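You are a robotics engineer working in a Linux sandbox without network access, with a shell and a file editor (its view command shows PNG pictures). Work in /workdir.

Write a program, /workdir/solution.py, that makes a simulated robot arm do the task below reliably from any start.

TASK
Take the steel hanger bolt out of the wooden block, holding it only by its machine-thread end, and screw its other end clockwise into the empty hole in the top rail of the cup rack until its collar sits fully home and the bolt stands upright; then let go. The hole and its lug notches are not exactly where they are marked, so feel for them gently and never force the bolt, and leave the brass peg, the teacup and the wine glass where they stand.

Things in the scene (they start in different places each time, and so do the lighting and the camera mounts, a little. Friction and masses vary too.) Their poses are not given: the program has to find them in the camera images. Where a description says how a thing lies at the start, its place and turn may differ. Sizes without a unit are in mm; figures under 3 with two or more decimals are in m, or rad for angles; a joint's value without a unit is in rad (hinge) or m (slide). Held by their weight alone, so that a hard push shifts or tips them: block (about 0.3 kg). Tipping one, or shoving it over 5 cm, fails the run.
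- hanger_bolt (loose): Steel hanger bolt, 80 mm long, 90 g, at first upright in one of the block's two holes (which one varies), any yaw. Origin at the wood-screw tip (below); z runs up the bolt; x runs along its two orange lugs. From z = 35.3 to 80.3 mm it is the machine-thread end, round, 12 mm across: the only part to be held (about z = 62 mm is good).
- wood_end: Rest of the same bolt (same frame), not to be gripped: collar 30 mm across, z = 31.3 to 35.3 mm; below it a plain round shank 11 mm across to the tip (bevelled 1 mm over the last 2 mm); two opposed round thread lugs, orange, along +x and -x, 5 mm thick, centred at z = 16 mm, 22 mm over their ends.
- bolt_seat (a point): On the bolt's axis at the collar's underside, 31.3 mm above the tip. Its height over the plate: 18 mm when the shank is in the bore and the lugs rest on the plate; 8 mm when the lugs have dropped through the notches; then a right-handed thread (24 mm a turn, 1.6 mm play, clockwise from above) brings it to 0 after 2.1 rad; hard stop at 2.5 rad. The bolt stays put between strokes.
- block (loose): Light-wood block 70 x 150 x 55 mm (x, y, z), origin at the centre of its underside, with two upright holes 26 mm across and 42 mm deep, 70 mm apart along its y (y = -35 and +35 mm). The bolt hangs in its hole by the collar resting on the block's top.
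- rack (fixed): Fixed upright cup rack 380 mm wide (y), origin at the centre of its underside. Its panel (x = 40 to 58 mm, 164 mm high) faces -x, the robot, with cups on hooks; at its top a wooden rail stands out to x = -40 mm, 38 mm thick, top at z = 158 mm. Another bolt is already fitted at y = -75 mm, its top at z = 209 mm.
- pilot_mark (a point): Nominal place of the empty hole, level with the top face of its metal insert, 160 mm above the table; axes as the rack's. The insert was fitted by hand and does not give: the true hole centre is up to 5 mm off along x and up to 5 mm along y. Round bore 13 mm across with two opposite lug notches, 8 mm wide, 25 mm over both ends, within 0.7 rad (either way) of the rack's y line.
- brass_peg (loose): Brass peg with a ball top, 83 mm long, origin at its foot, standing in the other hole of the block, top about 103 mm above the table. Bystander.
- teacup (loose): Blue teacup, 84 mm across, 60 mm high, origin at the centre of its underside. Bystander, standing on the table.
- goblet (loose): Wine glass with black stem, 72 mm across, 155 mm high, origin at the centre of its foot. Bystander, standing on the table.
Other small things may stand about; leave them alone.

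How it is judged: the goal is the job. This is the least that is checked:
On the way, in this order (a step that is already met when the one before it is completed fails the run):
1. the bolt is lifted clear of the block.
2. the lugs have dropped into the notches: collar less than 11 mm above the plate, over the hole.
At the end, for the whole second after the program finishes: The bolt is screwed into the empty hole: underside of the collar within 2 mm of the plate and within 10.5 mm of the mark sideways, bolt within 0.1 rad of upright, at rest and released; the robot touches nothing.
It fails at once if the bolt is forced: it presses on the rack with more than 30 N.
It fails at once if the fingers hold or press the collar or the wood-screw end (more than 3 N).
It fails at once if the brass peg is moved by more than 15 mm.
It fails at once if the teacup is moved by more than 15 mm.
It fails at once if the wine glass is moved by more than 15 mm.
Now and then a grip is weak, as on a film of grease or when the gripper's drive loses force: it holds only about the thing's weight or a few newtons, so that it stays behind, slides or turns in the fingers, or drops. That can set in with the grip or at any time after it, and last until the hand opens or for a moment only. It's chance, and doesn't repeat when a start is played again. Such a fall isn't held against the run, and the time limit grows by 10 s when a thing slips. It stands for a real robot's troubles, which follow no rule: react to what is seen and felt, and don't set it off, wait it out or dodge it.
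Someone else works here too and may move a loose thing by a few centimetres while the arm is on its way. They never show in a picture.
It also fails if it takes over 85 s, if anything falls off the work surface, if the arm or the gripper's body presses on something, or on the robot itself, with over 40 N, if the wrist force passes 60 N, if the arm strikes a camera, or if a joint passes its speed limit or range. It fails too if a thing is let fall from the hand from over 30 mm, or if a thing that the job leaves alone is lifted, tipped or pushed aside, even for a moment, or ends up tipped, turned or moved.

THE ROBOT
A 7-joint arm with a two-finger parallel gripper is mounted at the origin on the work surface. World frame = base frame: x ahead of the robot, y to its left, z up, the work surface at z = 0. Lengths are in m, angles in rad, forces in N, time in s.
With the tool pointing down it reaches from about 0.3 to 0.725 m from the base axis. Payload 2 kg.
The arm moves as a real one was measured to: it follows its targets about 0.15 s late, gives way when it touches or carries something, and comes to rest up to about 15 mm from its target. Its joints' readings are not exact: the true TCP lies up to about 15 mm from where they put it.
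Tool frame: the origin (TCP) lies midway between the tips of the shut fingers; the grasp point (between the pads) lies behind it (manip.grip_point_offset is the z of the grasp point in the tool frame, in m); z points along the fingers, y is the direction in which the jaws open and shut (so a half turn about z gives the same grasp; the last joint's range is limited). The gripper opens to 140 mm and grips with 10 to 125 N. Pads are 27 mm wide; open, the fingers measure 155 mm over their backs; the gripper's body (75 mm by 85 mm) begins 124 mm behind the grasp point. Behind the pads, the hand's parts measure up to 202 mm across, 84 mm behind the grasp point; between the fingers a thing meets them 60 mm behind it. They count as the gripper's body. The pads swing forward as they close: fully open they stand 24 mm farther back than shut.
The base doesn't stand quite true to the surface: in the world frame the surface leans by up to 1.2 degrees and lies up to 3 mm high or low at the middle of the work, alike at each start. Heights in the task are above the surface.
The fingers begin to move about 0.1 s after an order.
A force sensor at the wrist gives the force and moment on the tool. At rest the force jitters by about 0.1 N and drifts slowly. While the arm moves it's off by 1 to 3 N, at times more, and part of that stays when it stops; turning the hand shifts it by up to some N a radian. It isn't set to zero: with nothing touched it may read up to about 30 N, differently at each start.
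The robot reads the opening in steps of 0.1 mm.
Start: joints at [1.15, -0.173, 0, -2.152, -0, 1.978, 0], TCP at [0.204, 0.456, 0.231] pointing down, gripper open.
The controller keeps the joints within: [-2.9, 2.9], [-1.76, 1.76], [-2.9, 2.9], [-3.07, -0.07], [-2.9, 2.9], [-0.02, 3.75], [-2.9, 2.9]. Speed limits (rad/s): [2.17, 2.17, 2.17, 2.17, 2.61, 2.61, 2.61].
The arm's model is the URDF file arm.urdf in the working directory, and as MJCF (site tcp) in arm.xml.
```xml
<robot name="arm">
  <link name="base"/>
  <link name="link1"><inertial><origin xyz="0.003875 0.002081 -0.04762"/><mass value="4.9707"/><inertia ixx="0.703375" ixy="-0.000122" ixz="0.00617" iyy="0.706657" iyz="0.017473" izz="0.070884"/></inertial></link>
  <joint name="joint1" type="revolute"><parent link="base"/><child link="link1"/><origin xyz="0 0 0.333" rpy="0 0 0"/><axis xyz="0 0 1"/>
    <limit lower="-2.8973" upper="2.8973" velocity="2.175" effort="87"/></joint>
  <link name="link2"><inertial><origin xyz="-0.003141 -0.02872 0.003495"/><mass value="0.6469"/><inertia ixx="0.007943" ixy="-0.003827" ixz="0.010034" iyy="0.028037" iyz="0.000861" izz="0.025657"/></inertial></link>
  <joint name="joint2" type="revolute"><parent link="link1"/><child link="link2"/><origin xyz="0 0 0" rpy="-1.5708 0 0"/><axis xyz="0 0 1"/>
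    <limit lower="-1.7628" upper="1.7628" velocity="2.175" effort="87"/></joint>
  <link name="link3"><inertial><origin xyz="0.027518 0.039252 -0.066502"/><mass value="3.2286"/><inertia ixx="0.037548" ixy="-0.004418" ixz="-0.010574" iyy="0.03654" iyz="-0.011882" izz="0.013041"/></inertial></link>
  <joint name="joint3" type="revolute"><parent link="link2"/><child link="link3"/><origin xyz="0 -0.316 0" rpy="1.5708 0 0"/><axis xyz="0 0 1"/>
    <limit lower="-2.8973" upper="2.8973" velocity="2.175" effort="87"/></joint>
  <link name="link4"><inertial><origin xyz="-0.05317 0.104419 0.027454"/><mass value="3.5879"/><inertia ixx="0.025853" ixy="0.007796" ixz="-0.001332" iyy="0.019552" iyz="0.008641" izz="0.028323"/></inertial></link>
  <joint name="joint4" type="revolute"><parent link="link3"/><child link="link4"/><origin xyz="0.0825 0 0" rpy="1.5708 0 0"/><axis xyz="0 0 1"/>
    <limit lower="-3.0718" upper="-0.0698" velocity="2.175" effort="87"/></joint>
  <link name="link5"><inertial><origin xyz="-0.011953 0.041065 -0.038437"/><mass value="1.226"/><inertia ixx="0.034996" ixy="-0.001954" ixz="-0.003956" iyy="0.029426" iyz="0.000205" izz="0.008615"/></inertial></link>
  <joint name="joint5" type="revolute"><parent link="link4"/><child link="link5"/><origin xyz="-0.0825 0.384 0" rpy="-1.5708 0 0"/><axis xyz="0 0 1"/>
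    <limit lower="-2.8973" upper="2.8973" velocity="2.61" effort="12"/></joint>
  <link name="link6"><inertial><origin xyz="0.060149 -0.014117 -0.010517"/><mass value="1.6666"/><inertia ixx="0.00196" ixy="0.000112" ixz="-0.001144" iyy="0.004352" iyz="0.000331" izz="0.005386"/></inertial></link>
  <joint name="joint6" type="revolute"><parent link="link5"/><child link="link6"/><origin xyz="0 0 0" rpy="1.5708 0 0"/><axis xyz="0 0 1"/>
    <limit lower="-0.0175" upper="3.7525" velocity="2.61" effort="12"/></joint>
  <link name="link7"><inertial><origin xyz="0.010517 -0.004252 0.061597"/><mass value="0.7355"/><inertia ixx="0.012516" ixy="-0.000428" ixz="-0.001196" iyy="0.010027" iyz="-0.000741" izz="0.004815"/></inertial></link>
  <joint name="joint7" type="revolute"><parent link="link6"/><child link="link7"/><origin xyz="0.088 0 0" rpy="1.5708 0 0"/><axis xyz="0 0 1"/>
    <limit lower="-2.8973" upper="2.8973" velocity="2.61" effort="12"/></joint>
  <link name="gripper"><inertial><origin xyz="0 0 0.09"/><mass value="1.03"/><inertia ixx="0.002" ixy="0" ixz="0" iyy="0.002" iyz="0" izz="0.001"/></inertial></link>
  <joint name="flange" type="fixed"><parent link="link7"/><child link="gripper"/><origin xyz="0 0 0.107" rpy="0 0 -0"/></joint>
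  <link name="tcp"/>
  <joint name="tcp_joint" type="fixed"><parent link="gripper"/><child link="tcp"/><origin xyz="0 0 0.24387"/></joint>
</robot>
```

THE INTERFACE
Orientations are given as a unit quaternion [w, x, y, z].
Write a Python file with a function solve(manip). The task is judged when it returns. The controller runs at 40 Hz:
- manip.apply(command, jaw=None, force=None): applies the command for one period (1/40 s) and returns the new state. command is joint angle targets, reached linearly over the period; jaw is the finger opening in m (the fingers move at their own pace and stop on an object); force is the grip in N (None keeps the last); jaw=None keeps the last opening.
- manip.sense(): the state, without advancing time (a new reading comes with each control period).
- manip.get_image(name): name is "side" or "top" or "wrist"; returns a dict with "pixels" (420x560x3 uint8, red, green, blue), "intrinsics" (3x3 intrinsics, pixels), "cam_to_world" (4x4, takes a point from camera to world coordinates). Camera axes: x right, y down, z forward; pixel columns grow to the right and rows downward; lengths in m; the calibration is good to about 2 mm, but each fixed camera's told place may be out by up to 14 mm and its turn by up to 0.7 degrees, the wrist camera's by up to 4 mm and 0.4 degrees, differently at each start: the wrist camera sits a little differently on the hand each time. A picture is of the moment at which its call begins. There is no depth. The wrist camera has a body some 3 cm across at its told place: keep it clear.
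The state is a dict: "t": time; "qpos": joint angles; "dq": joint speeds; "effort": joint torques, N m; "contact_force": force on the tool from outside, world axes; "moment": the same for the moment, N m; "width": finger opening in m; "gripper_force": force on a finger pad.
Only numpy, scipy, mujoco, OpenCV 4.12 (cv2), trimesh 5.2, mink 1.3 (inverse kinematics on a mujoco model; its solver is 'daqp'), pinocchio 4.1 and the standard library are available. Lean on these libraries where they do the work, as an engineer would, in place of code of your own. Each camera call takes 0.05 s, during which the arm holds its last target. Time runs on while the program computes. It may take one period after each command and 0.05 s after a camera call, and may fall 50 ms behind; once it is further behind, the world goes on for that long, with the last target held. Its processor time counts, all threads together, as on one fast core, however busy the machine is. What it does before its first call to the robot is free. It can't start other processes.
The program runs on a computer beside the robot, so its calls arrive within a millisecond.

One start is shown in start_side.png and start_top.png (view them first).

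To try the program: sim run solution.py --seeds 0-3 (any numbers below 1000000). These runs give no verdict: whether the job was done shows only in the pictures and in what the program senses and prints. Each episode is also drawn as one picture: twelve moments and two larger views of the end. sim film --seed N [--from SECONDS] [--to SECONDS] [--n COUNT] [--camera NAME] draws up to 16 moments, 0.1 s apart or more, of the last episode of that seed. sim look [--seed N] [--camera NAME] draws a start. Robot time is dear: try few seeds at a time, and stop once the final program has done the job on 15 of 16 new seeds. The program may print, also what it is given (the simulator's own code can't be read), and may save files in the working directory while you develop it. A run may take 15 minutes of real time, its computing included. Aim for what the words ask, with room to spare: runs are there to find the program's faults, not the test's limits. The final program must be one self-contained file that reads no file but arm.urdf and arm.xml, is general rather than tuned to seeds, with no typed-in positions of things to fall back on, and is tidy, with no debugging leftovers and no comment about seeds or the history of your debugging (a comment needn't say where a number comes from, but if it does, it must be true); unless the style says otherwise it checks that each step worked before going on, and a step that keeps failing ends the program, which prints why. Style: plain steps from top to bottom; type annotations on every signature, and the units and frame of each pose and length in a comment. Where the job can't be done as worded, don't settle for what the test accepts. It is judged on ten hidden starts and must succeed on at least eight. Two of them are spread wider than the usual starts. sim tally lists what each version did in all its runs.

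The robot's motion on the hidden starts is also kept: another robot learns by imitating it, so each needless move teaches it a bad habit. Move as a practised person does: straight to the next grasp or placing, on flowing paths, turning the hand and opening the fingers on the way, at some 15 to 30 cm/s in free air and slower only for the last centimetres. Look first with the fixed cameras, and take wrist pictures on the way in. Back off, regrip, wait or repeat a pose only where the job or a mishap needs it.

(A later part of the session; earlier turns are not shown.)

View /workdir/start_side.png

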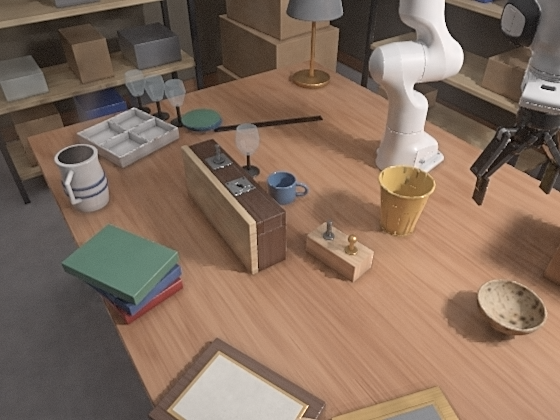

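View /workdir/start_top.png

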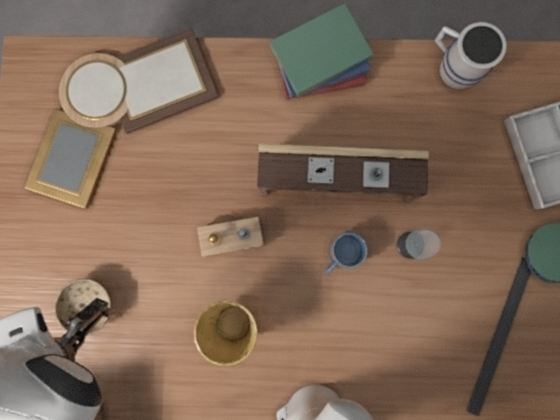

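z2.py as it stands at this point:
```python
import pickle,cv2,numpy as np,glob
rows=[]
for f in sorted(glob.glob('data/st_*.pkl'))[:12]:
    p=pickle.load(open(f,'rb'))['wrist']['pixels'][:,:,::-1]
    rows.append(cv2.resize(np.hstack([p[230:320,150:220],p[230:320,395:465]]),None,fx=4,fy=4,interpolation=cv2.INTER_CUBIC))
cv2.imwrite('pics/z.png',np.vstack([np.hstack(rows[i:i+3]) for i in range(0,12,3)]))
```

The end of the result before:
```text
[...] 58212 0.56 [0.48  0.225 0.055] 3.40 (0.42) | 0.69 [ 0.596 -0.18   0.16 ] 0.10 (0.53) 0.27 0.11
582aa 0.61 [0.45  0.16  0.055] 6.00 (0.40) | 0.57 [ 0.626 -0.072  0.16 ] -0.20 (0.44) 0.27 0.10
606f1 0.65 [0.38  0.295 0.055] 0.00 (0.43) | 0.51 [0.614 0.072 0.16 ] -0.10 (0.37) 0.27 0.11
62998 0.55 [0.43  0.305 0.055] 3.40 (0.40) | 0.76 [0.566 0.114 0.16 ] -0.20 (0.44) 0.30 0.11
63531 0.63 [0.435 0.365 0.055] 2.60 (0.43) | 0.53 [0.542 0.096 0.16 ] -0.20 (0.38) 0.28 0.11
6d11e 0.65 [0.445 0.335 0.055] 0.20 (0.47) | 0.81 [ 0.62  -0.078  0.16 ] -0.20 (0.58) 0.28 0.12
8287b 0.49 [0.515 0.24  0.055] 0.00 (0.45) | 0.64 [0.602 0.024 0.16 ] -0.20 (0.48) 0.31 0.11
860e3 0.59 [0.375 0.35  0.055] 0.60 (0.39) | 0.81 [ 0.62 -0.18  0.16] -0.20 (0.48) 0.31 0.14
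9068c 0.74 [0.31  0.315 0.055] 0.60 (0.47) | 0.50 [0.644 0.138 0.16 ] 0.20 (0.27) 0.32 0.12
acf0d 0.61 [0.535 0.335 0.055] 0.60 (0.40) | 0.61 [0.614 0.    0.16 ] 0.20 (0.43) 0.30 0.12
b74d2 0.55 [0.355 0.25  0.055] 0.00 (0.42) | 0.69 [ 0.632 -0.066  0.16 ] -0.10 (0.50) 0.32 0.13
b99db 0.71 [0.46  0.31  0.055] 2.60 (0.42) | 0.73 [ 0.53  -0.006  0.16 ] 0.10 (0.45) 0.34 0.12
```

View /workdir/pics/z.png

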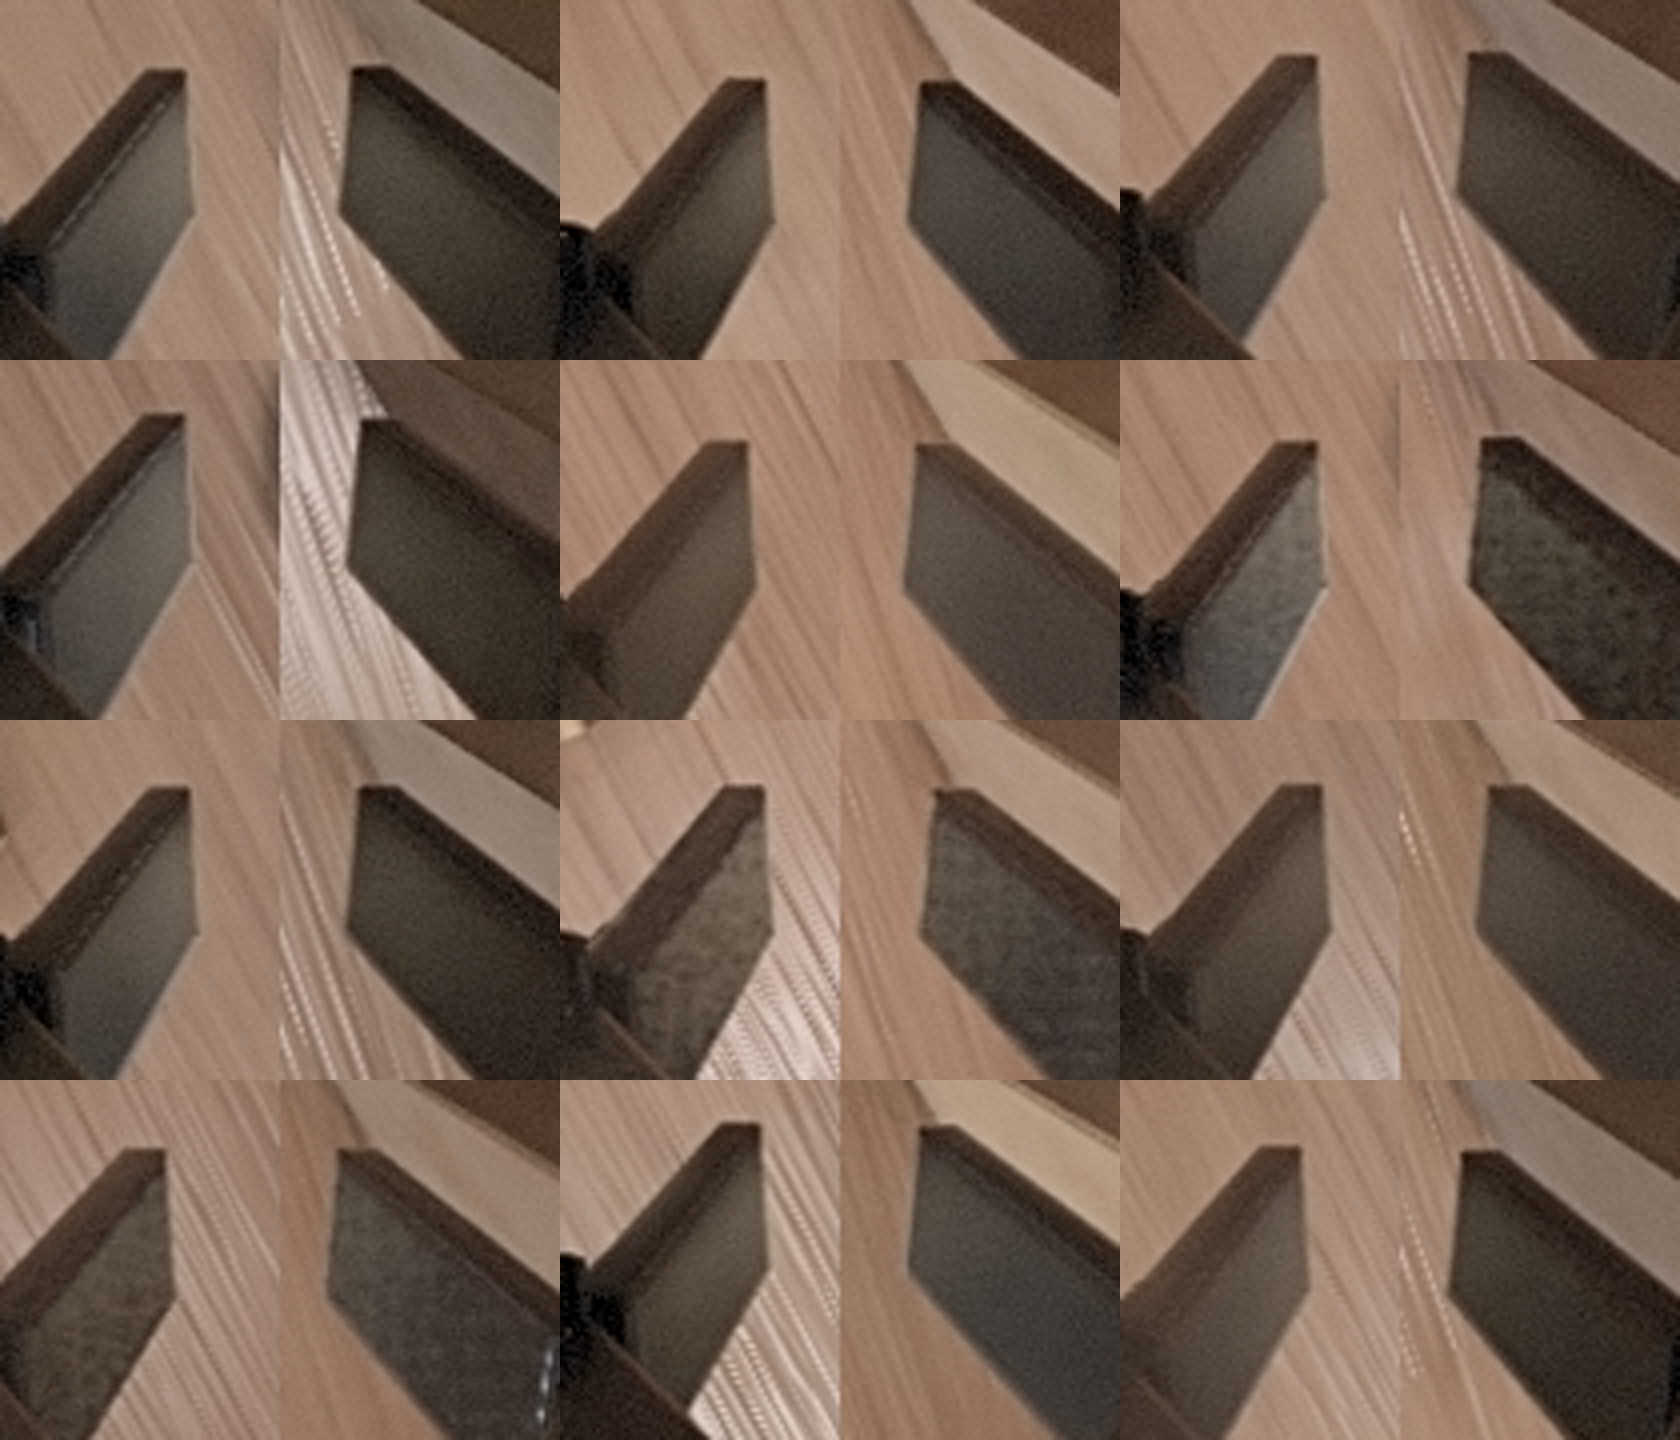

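```bash
cd /workdir; sed '/^if __name__/,$d' coarse.py > ex1.py; cat >> ex1.py <<'E'
import mujoco, mink, pickle, hashlib
def solve(manip):
    m=mujoco.MjModel.from_xml_path('arm.xml'); cfg=mink.Configuration(m); d=mujoco.MjData(m)
    ft=mink.FrameTask('tcp','site',1.,1.); pt=mink.PostureTask(m,cost=np.array([0,0,.1,0,0,0,0])+1e-4)
    log=[];ims=[]
    top=manip.get_image('top'); h=hashlib.md5(top['pixels'].tobytes()).hexdigest()[:5]
    ims.append(('start',manip.sense(),manip.get_image('wrist')))
    b=match(top,BLOCK,.085,(.45,.05,.055),.45,.005,np.arange(0,6.28,.2)); r=match(top,RACK,.15,(.5,0,.16),.4,.006,np.arange(-.9,.91,.1))
    bolt=b[1]+rot_z(b[2])@[0,.035,0]; hole=r[1]
    q0=manip.sense()['qpos']; cfg.update(q0); pt.set_target(q0)
    cur=np.r_[cfg.get_transform_frame_to_world('tcp','site').translation(),1.15]
    def ik(x):
        R=rot_z(x[3])@np.diag([1,-1,-1.])
        ft.set_target(mink.SE3.from_rotation_and_translation(mink.SO3.from_matrix(R),x[:3]))
        for _ in range(2): cfg.integrate_inplace(mink.solve_ik(cfg,[ft,pt],1.,'daqp',damping=1e-6,limits=[]),1.)
        return cfg.q.copy()
    def move(x,T,hold=0,jaw=None,lin=False):
        nonlocal cur
        x=np.array(x); n=int(T*40)
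        for i in range(1,n+1+int(hold*40)):
            u=min(i/n,1); s=u if lin else u**3*(10-15*u+6*u*u); p=cur+(x-cur)*s; q=ik(p); st=manip.apply(q,jaw=jaw); log.append((p,q,st))
        cur=x
    def snap(n): ims.append((n,manip.sense(),manip.get_image('wrist')))
    yaw=(b[2]+np.pi/2)%np.pi
    move([*bolt[:2],.2,yaw],1.6,.6,.05); snap('b1')
    move([*bolt[:2],.15,yaw],.6,.6); snap('b2')
    move([*bolt[:2],.125,yaw],.6,.6); snap('b3')
    move([*bolt[:2],.27,yaw],.8,0,0.012)
    move([*hole[:2],.27,yaw],1.8,.6); snap('h1')
    move([*hole[:2],.22,yaw],.8,.6); snap('h2')
    for ax in (0,1,2):
        e=np.zeros(4); e[ax]=.012
        move(cur+e,1.2,.3,lin=True); move(cur-e,1.2,.3,lin=True)
    move(cur-[0,0,0,2.4],2.4,.5); snap('h3')
    pickle.dump((log,ims,top,bolt,hole),open(f'data/ex1_{h}.pkl','wb')); print(h)
E
sim run ex1.py --seeds 0-1
```

```text
seed 0: ran (22.97 s, 0.17 s of it while the program computed)
  peaks (forces smoothed over 0.04 s; joint_speed as a share of its limit): {'wrist_N': 2.99, 'joint_speed': 0.71}
  printed:
    373df
seed 1: ran (22.97 s, 0.17 s of it while the program computed)
  peaks (forces smoothed over 0.04 s; joint_speed as a share of its limit): {'wrist_N': 3.0, 'joint_speed': 0.71}
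  printed:
    9068c
seed 0 drawn, picture: /workdir/pics/film_22_0.png
seed 1 drawn, picture: /workdir/pics/film_22_1.png
2 run
```

```bash
cd /workdir; cat > util.py <<'E'
import pickle,cv2,numpy as np,mujoco
from scipy.spatial.transform import Rotation as Rot
np.set_printoptions(precision=4,suppress=True,linewidth=200)
m=mujoco.MjModel.from_xml_path('arm.xml'); d_=mujoco.MjData(m)
def fk(q):
    d_.qpos[:]=q; mujoco.mj_kinematics(m,d_); T=np.eye(4);T[:3,:3]=d_.site_xmat[0].reshape(3,3);T[:3,3]=d_.site_xpos[0]; return T
def jac(q):
    d_.qpos[:]=q; mujoco.mj_kinematics(m,d_); mujoco.mj_comPos(m,d_); a=np.zeros((3,7));b=np.zeros((3,7)); mujoco.mj_jacSite(m,d_,a,b,0); return np.vstack([a,b])
def plot(t,panels,path,W=1600,H=220):
    cols=[(0,0,220),(0,160,0),(220,0,0),(0,150,220),(180,0,180),(160,160,0),(0,0,0)]
    out=[]
    for name,Y in panels:
        Y=np.asarray(Y,float).reshape(len(t),-1); im=np.full((H,W,3),255,np.uint8); lo,hi=np.nanmin(Y),np.nanmax(Y); hi+=1e-9
        X=(t-t[0])/(t[-1]-t[0])*(W-70)+65
        for k in range(int(np.ceil(t[0])),int(t[-1])+1):
            x=int((k-t[0])/(t[-1]-t[0])*(W-70)+65); cv2.line(im,(x,0),(x,H),(225,)*3); cv2.putText(im,str(k),(x,H-2),0,.4,(0,0,0))
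        for v in np.linspace(lo,hi,5):
            y=int(H-12-(v-lo)/(hi-lo)*(H-24)); cv2.line(im,(60,y),(W,y),(225,)*3); cv2.putText(im,'%.3g'%v,(2,y+4),0,.42,(0,0,0))
        for j in range(Y.shape[1]):
            cv2.polylines(im,[np.int32(np.c_[X,H-12-(np.nan_to_num(Y[:,j],nan=lo)-lo)/(hi-lo)*(H-24)]*16)],False,cols[j%7],1,cv2.LINE_AA,4)
        cv2.putText(im,name,(70,14),0,.5,(0,0,0)); out.append(im)
    cv2.imwrite(path,np.vstack(out))
E
cat > a1.py <<'E'
from util import *
log,ims,top,bolt,hole=pickle.load(open('data/ex1_373df.pkl','rb'))
t=np.array([l[2]['t'] for l in log]); P=np.array([l[0] for l in log]); Q=np.array([l[1] for l in log]); q=np.array([l[2]['qpos'] for l in log])
X=np.array([fk(x)[:3,3] for x in q]); F=np.array([l[2]['contact_force'] for l in log]); M=np.array([l[2]['moment'] for l in log])
Z=np.array([fk(x)[:3,2] for x in q])
plot(t,[('err mm',np.clip((X-P[:,:3])*1e3,-15,15)),('qerr mrad',np.clip((q-Q)*1e3,-30,30)),('tilt',Z[:,:2]*1e3),('F',F-F[0]),('M',M-M[0]),('X rel',np.clip((X-P[-1,:3])*1e3,-15,25)),('w',[l[2]['width'] for l in log])],'pics/p.png')
rows=[]
for h in ('373df','9068c'):
    ims=pickle.load(open(f'data/ex1_{h}.pkl','rb'))[1]
    rows+=[np.hstack([i[2]['pixels'][:,:,::-1] for i in ims[1:4]]),np.hstack([i[2]['pixels'][:,:,::-1] for i in ims[4:7]])]
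cv2.imwrite('pics/z.png',np.vstack(rows))
E
python a1.py
```

View /workdir/pics/p.png

View /workdir/pics/z.png

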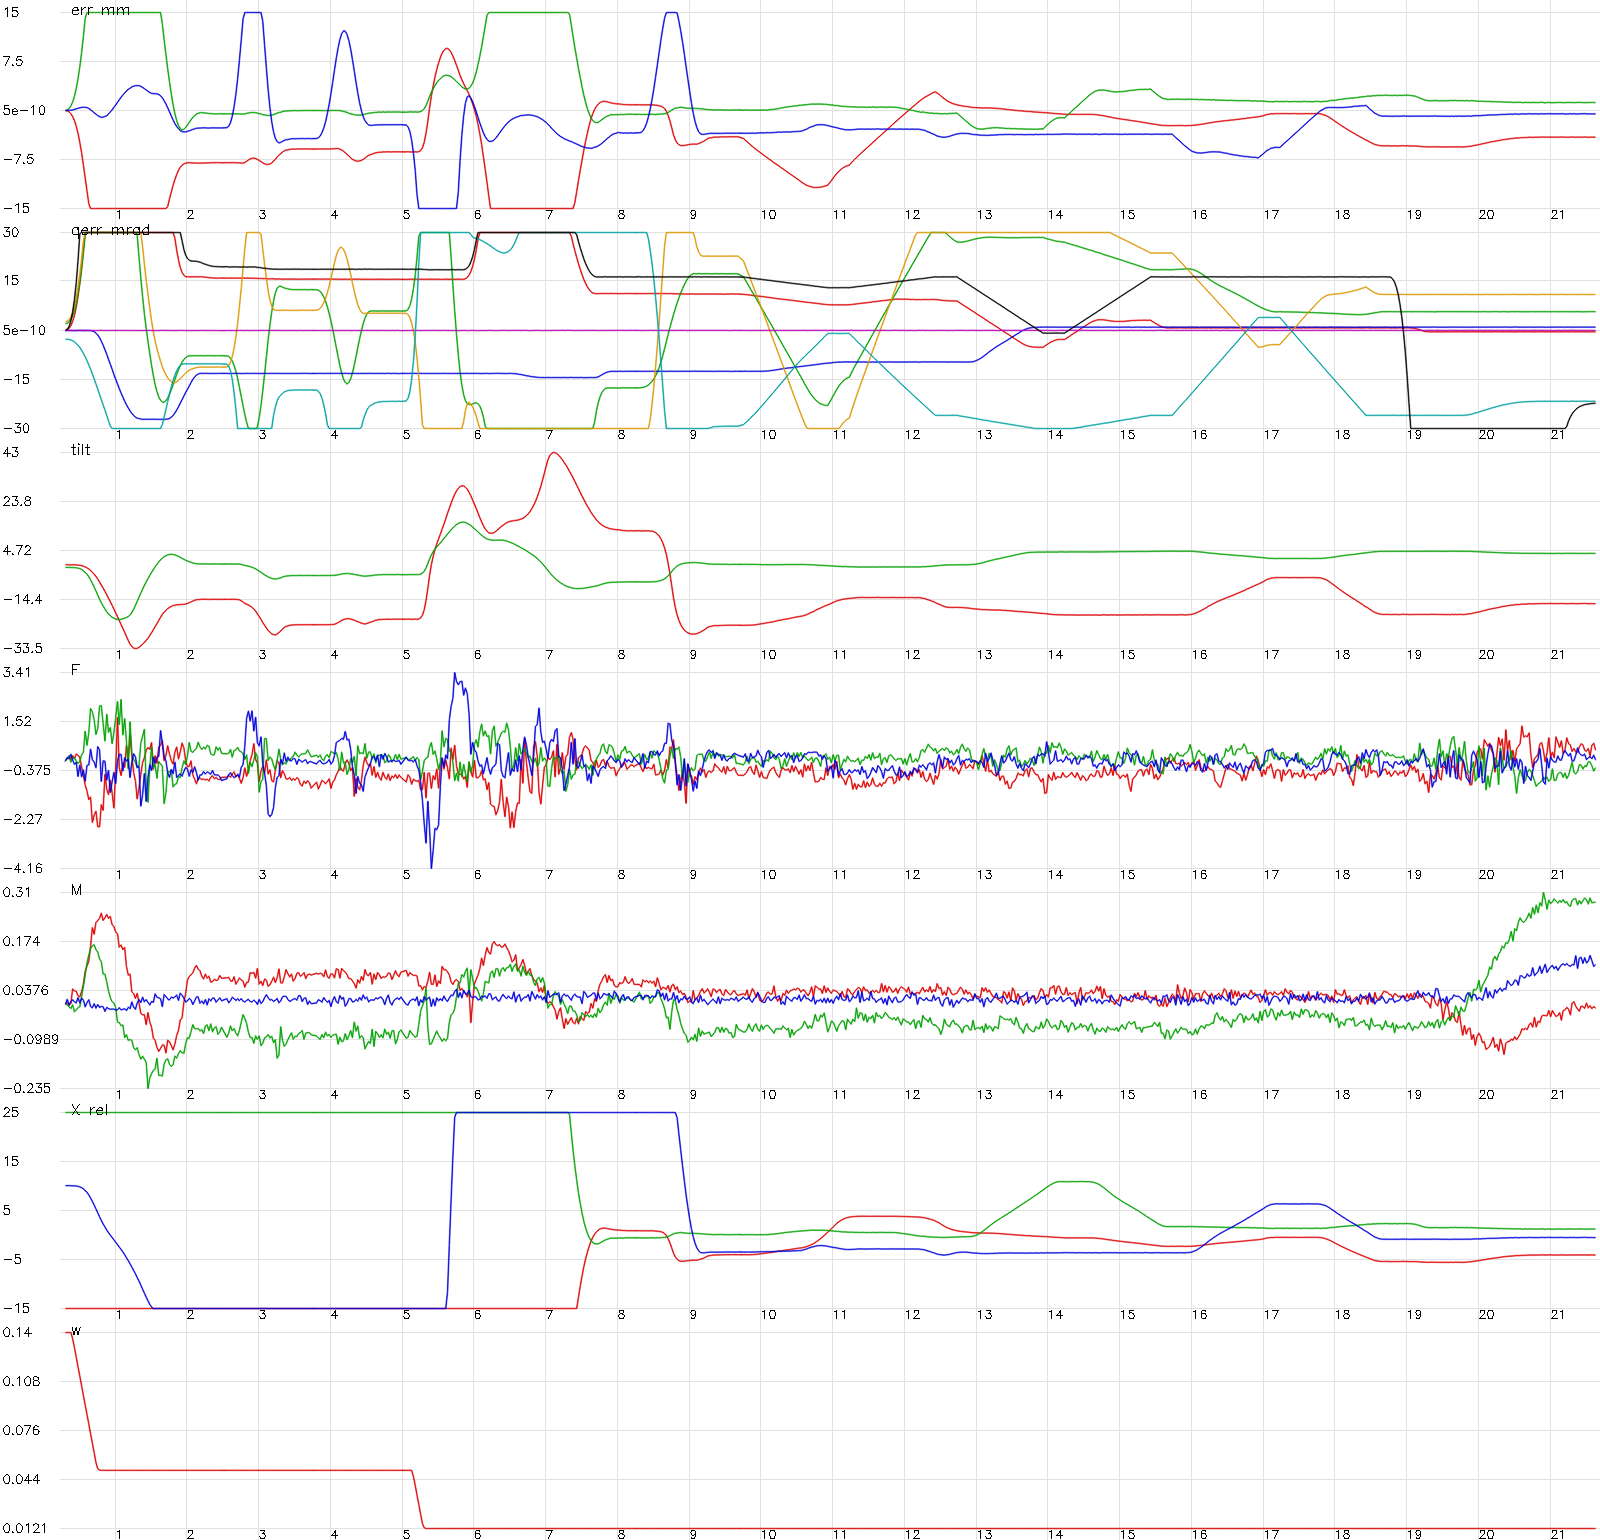

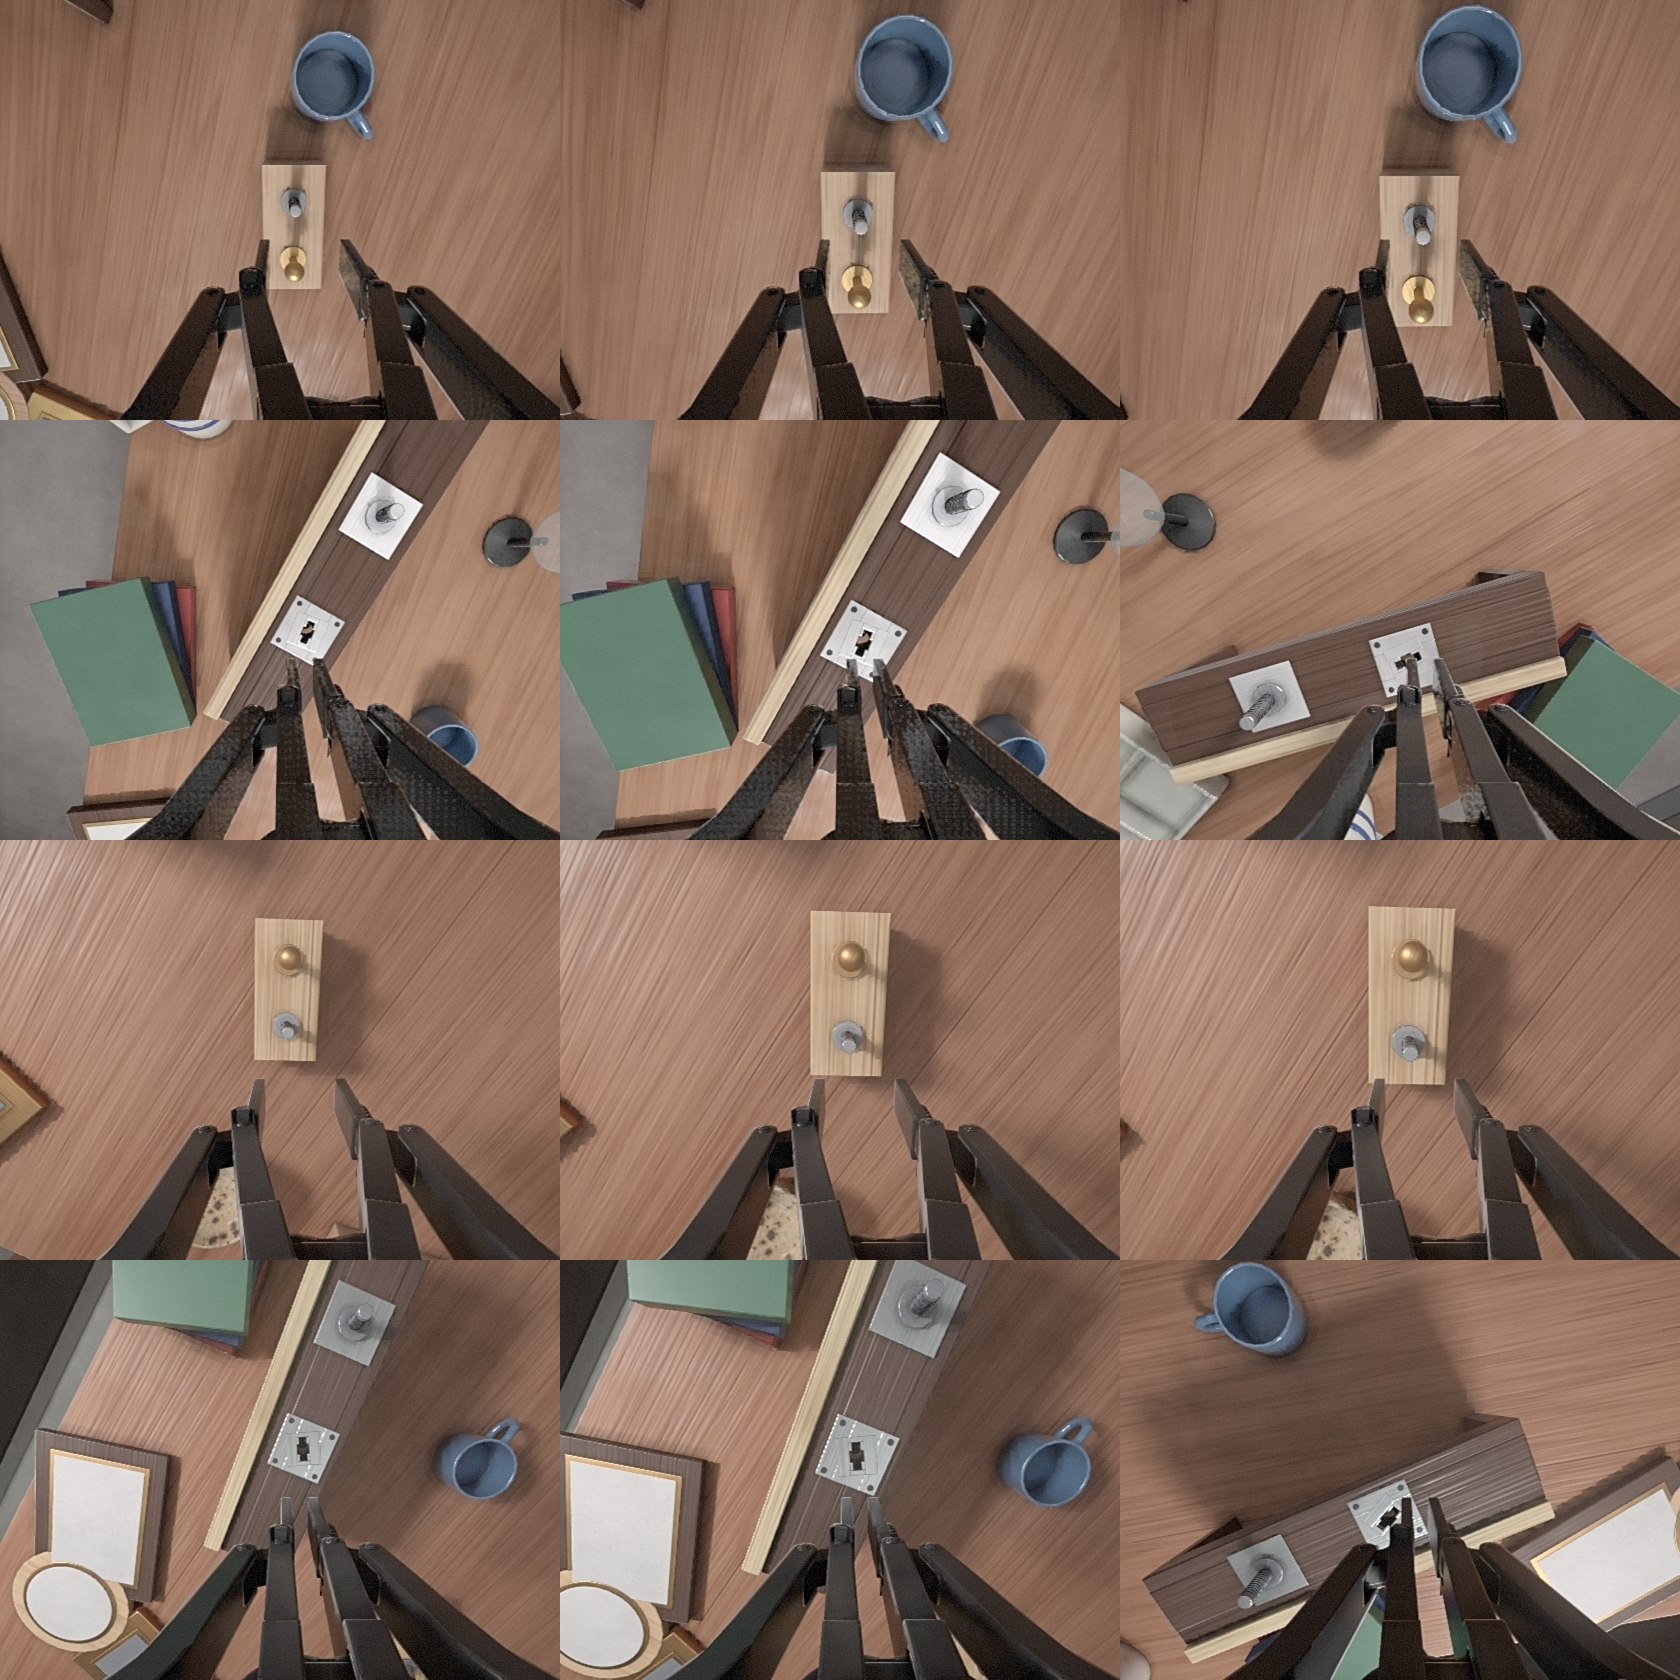

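```bash
cd /workdir; cat > a2.py <<'E'
from util import *
from scipy.optimize import least_squares
for h in ('373df','9068c'):
    log=pickle.load(open(f'data/ex1_{h}.pkl','rb'))[0]
    t=np.array([l[2]['t'] for l in log]); Q=np.array([l[1] for l in log]); q=np.array([l[2]['qpos'] for l in log]); dq=np.array([l[2]['dq'] for l in log]); ef=np.array([l[2]['effort'] for l in log])
    G=[];Ms=[]
    for a,b in zip(q,dq):
        d_.qpos[:]=a; d_.qvel[:]=b; mujoco.mj_forward(m,d_); G.append(d_.qfrc_bias.copy()); M=np.zeros((7,7)); 
        for i in range(7):
            r=np.zeros(7); mujoco.mj_mulM(m,d_,r,np.eye(7)[i]); M[i]=r
        Ms.append(M)
    G=np.array(G);Ms=np.array(Ms); J=np.array([jac(x) for x in q]); tau=ef-G
    def pred(p):
        Kq,Kx,Dq,Dx,dl,off,b=p[:7],np.repeat(p[7:9],3),p[9:16],np.repeat(p[16:18],3),p[18],p[19],p[20:27]
        Qd=np.array([np.interp(t-dl,t,Q[:,j]) for j in range(7)]).T; e=Qd-q
        Jo=J.copy(); z=np.array([fk(x)[:3,2] for x in q]) if 0 else ZZ
        Jo[:,:3]+=np.cross(J[:,3:].transpose(0,2,1),(-off*z)[:,None,:]).transpose(0,2,1)
        return Kq*e-Dq*dq+np.einsum('nij,ni->nj',Jo,Kx*np.einsum('nij,nj->ni',Jo,e)-Dx*np.einsum('nij,nj->ni',Jo,dq))+b
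    ZZ=np.array([fk(x)[:3,2] for x in q])
    p0=np.r_[40,30,50,25,35,25,10,750,15,4,6,5,5,3,2,1,37,2,0.01,.2,np.zeros(7)]
    r=least_squares(lambda p:(pred(p)-tau).ravel(),p0,x_scale=np.abs(p0)+.1,loss='soft_l1',f_scale=.1); p=r.x
    print('Kq',p[:7],'Kx',p[7:9],'\nDq',p[9:16],'Dx',p[16:18],'delay,off',p[18:20],'b',p[20:]); print('rms',(pred(p)-tau).std(0))
    acc=np.gradient(dq,t,axis=0); fr=pred(p)-p[20:]-np.einsum('nij,nj->ni',Ms,acc)
    for j in range(7):
        mk=abs(dq[:,j])>.01
        if mk.sum()>10:
            A=np.c_[np.sign(dq[mk,j]),dq[mk,j],np.ones(mk.sum())]; c=np.linalg.lstsq(A,fr[mk,j],rcond=None)[0]; print(j,c,(A@c-fr[mk,j]).std(),mk.sum())
    print('noise',q[-12:].std(0)*1e3,dq[-12:].std(0), np.diag(Ms[-1]))
plot(t,[('j%d fric, dq*10'%j,np.c_[np.clip(fr[:,j],-3,3),np.clip(dq[:,j]*20,-1,1),np.clip(tau[:,j],-3,3)]) for j in range(7)],'pics/p.png')
E
python a2.py
```

View /workdir/pics/p.png

```text
Kq [  60.0307   33.1633   30.3917   24.4019 -250.1154   24.9657    9.1349] Kx [752.6875  16.2388] 
Dq [  5.5749   7.1013 -11.7186   4.7789  -2.3454   2.056    0.8504] Dx [37.6623  2.15  ] delay,off [0.0719 0.2319] b [ 0.3875  0.3442  0.3183 -0.0422  0.0556 -0.0111 -0.0582]
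rms [0.2165 0.1156 0.2408 0.1052 0.0263 0.0433 0.0171]
0 [1.0113 0.215  0.0695] 0.3383525074911062 168
1 [ 1.2602 -0.3858 -1.6925] 0.4095535787753462 281
2 [0.6936 7.466  0.0185] 0.18366361642515378 73
3 [0.983  0.0095 1.2042] 0.244530974450401 287
5 [0.8624 0.1468 0.2185] 0.08989586612210075 164
6 [ 0.5006 -0.0339  0.0388] 0.030430355514782764 218
noise [0.0131 0.017  0.0148 0.0106 0.0096 0.0151 0.5929] [0.0016 0.002  0.0016 0.0018 0.0014 0.0016 0.0065] [2.7219 3.4139 1.5361 1.1637 0.096  0.122  0.0287]
Kq [  45.7909   32.3441   48.8826   23.8628 -358.8934   25.0148   10.0718] Kx [751.9232  14.9984] 
Dq [ 5.1278  6.6388 -7.2179  4.5415 -2.9004  2.0071  0.8992] Dx [38.7299  2.034 ] delay,off [0.0728 0.2344] b [ 0.0086  0.3605  0.0418 -0.0211  0.0351  0.019  -0.0604]
rms [0.1753 0.0821 0.2294 0.0684 0.0269 0.0287 0.0154]
0 [ 0.8434 -0.1542  0.027 ] 0.1681179542041297 166
1 [ 1.1472 -0.1884 -1.6266] 0.38767967101743467 274
2 [ 0.6792  8.4825 -0.0341] 0.12806581532559488 67
3 [ 0.972  -0.1091  1.1999] 0.20642723606076344 284
5 [0.8328 0.2384 0.1713] 0.08209984746031079 169
6 [ 0.5042 -0.0449  0.0502] 0.027434249568625283 225
noise [0.0126 0.0128 0.0147 0.0176 0.0113 0.0194 0.5928] [0.0012 0.0014 0.0018 0.0016 0.0011 0.001  0.0052] [2.4879 3.2264 1.623  1.174  0.0931 0.1221 0.0287]
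```

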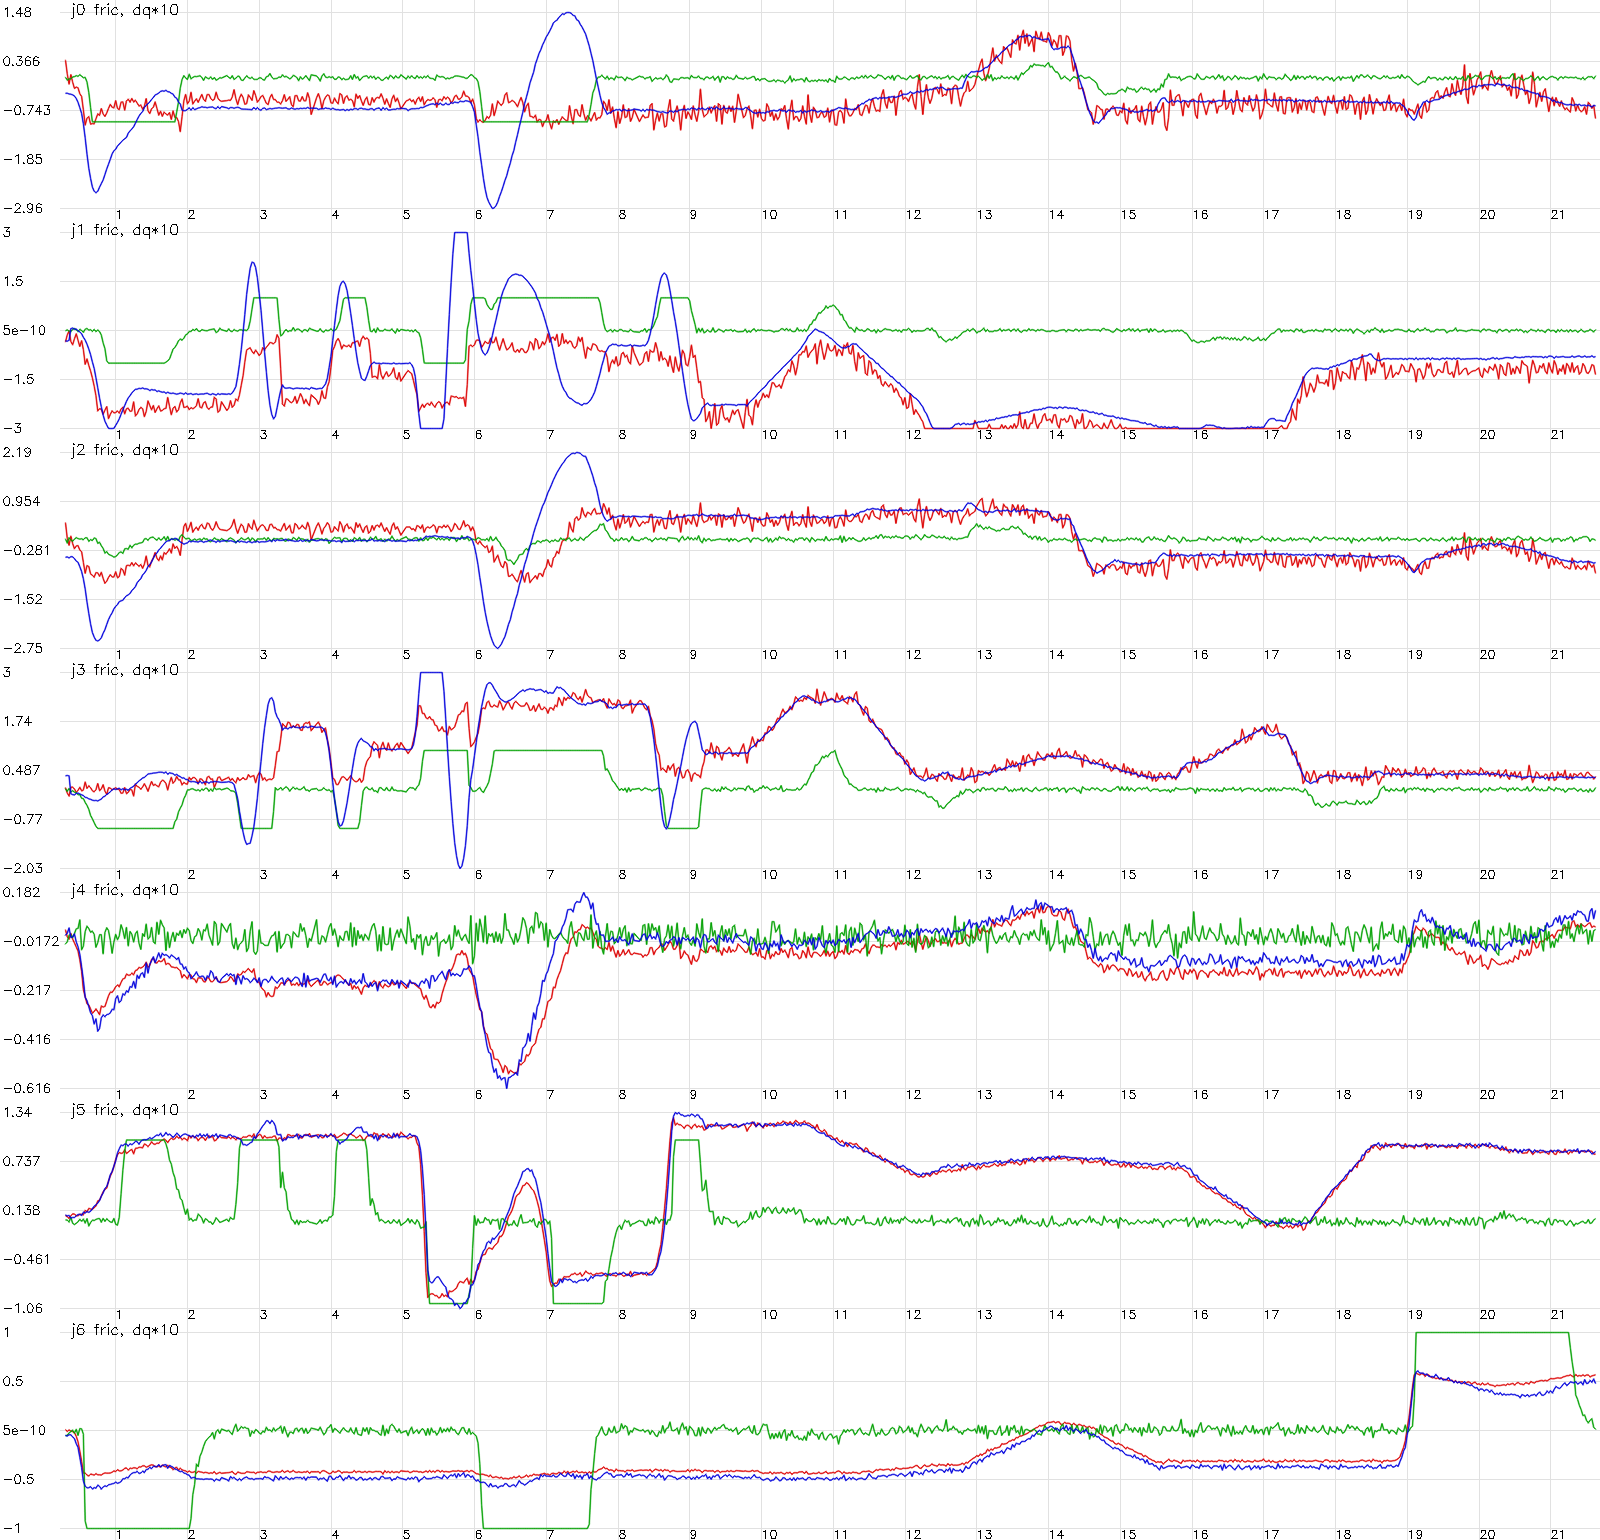

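```bash
cd /workdir; cat > surro.py <<'E'
import numpy as np, mujoco
KQ=np.array([40,30,50,25,35,25,10.]);DQ=np.array([4,6,5,5,3,2,1.]);KX=np.repeat([750,15.],3);DX=np.repeat([37,2.],3)
class Fake:
    def __init__(s,delay=.06,fs=1.,bias=(0,-1.3,0,1.2,0,.2,0),fr=(.9,1.2,.75,1.0,.8,.85,.5)):
        s.m=mujoco.MjModel.from_xml_path('arm.xml'); s.m.opt.gravity[:]=0; s.m.opt.timestep=.0025; s.m.dof_frictionloss[:]=np.array(fr)*fs
        s.m.dof_solimp[:,:2]=.9999; s.m.dof_solref[:,0]=.005
        s.d=mujoco.MjData(s.m); s.d.qpos[:]=[1.15,-.173,0,-2.152,0,1.978,0]; s.T=[0.];s.C=[s.d.qpos.copy()]; s.delay=delay; s.bias=np.array(bias); s.rng=np.random.default_rng(0); s.grip_point_offset=-.0188
    def run(s,c,T):
        s.T.append(s.d.time+T); s.C.append(np.array(c)); C=np.array(s.C[-8:]);TT=s.T[-8:]
        for _ in range(int(round(T/.0025))):
            d=s.d; mujoco.mj_step1(s.m,d); qd=np.array([np.interp(d.time-s.delay,TT,C[:,j]) for j in range(7)])
            J=np.zeros((6,7)); mujoco.mj_jac(s.m,d,J[:3],J[3:],d.xpos[-1],s.m.nbody-1); e=qd-d.qpos
            d.qfrc_applied[:]=KQ*e-DQ*d.qvel+J.T@(KX*(J@e)-DX*(J@d.qvel))-s.bias+d.qfrc_bias; mujoco.mj_step2(s.m,d)
    def sense(s): return dict(t=s.d.time,qpos=s.d.qpos.copy(),dq=s.d.qvel+s.rng.normal(0,.0015,7),contact_force=np.zeros(3),moment=np.zeros(3),width=.1,gripper_force=0)
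    def apply(s,c,jaw=None,force=None): s.run(c,.025); return s.sense()
    def get_image(s,n): s.run(s.C[-1],.05)
if __name__=='__main__':
    from util import *
    log=pickle.load(open('data/ex1_9068c.pkl','rb'))[0]
    for dl in (0,.02,.035,.05,.07):
        f=Fake(dl); E=[]; tp=log[0][2]['t']-.025
        for p,Q,st in log:
            if st['t']-tp>.03: f.run(f.C[-1],st['t']-tp-.025)
            tp=st['t']; E.append(f.apply(Q)['qpos']-st['qpos'])
        print(dl,np.sqrt((np.array(E)**2).mean(0))*1e3)
E
python surro.py
```

```text
0 [11.0223 11.4619  1.0812 13.8141  0.0185  9.659  34.0121]
0.02 [ 8.1819  8.82    1.0728 10.4847  0.0185  7.2632 24.1974]
0.035 [ 6.0602  6.9943  1.0712  8.1594  0.0185  5.5254 16.8757]
0.05 [3.9634 5.46   1.0739 6.1783 0.0185 3.9339 9.6858]
0.07 [1.4253 4.425  1.0841 4.8637 0.0185 2.5928 3.1819]
```

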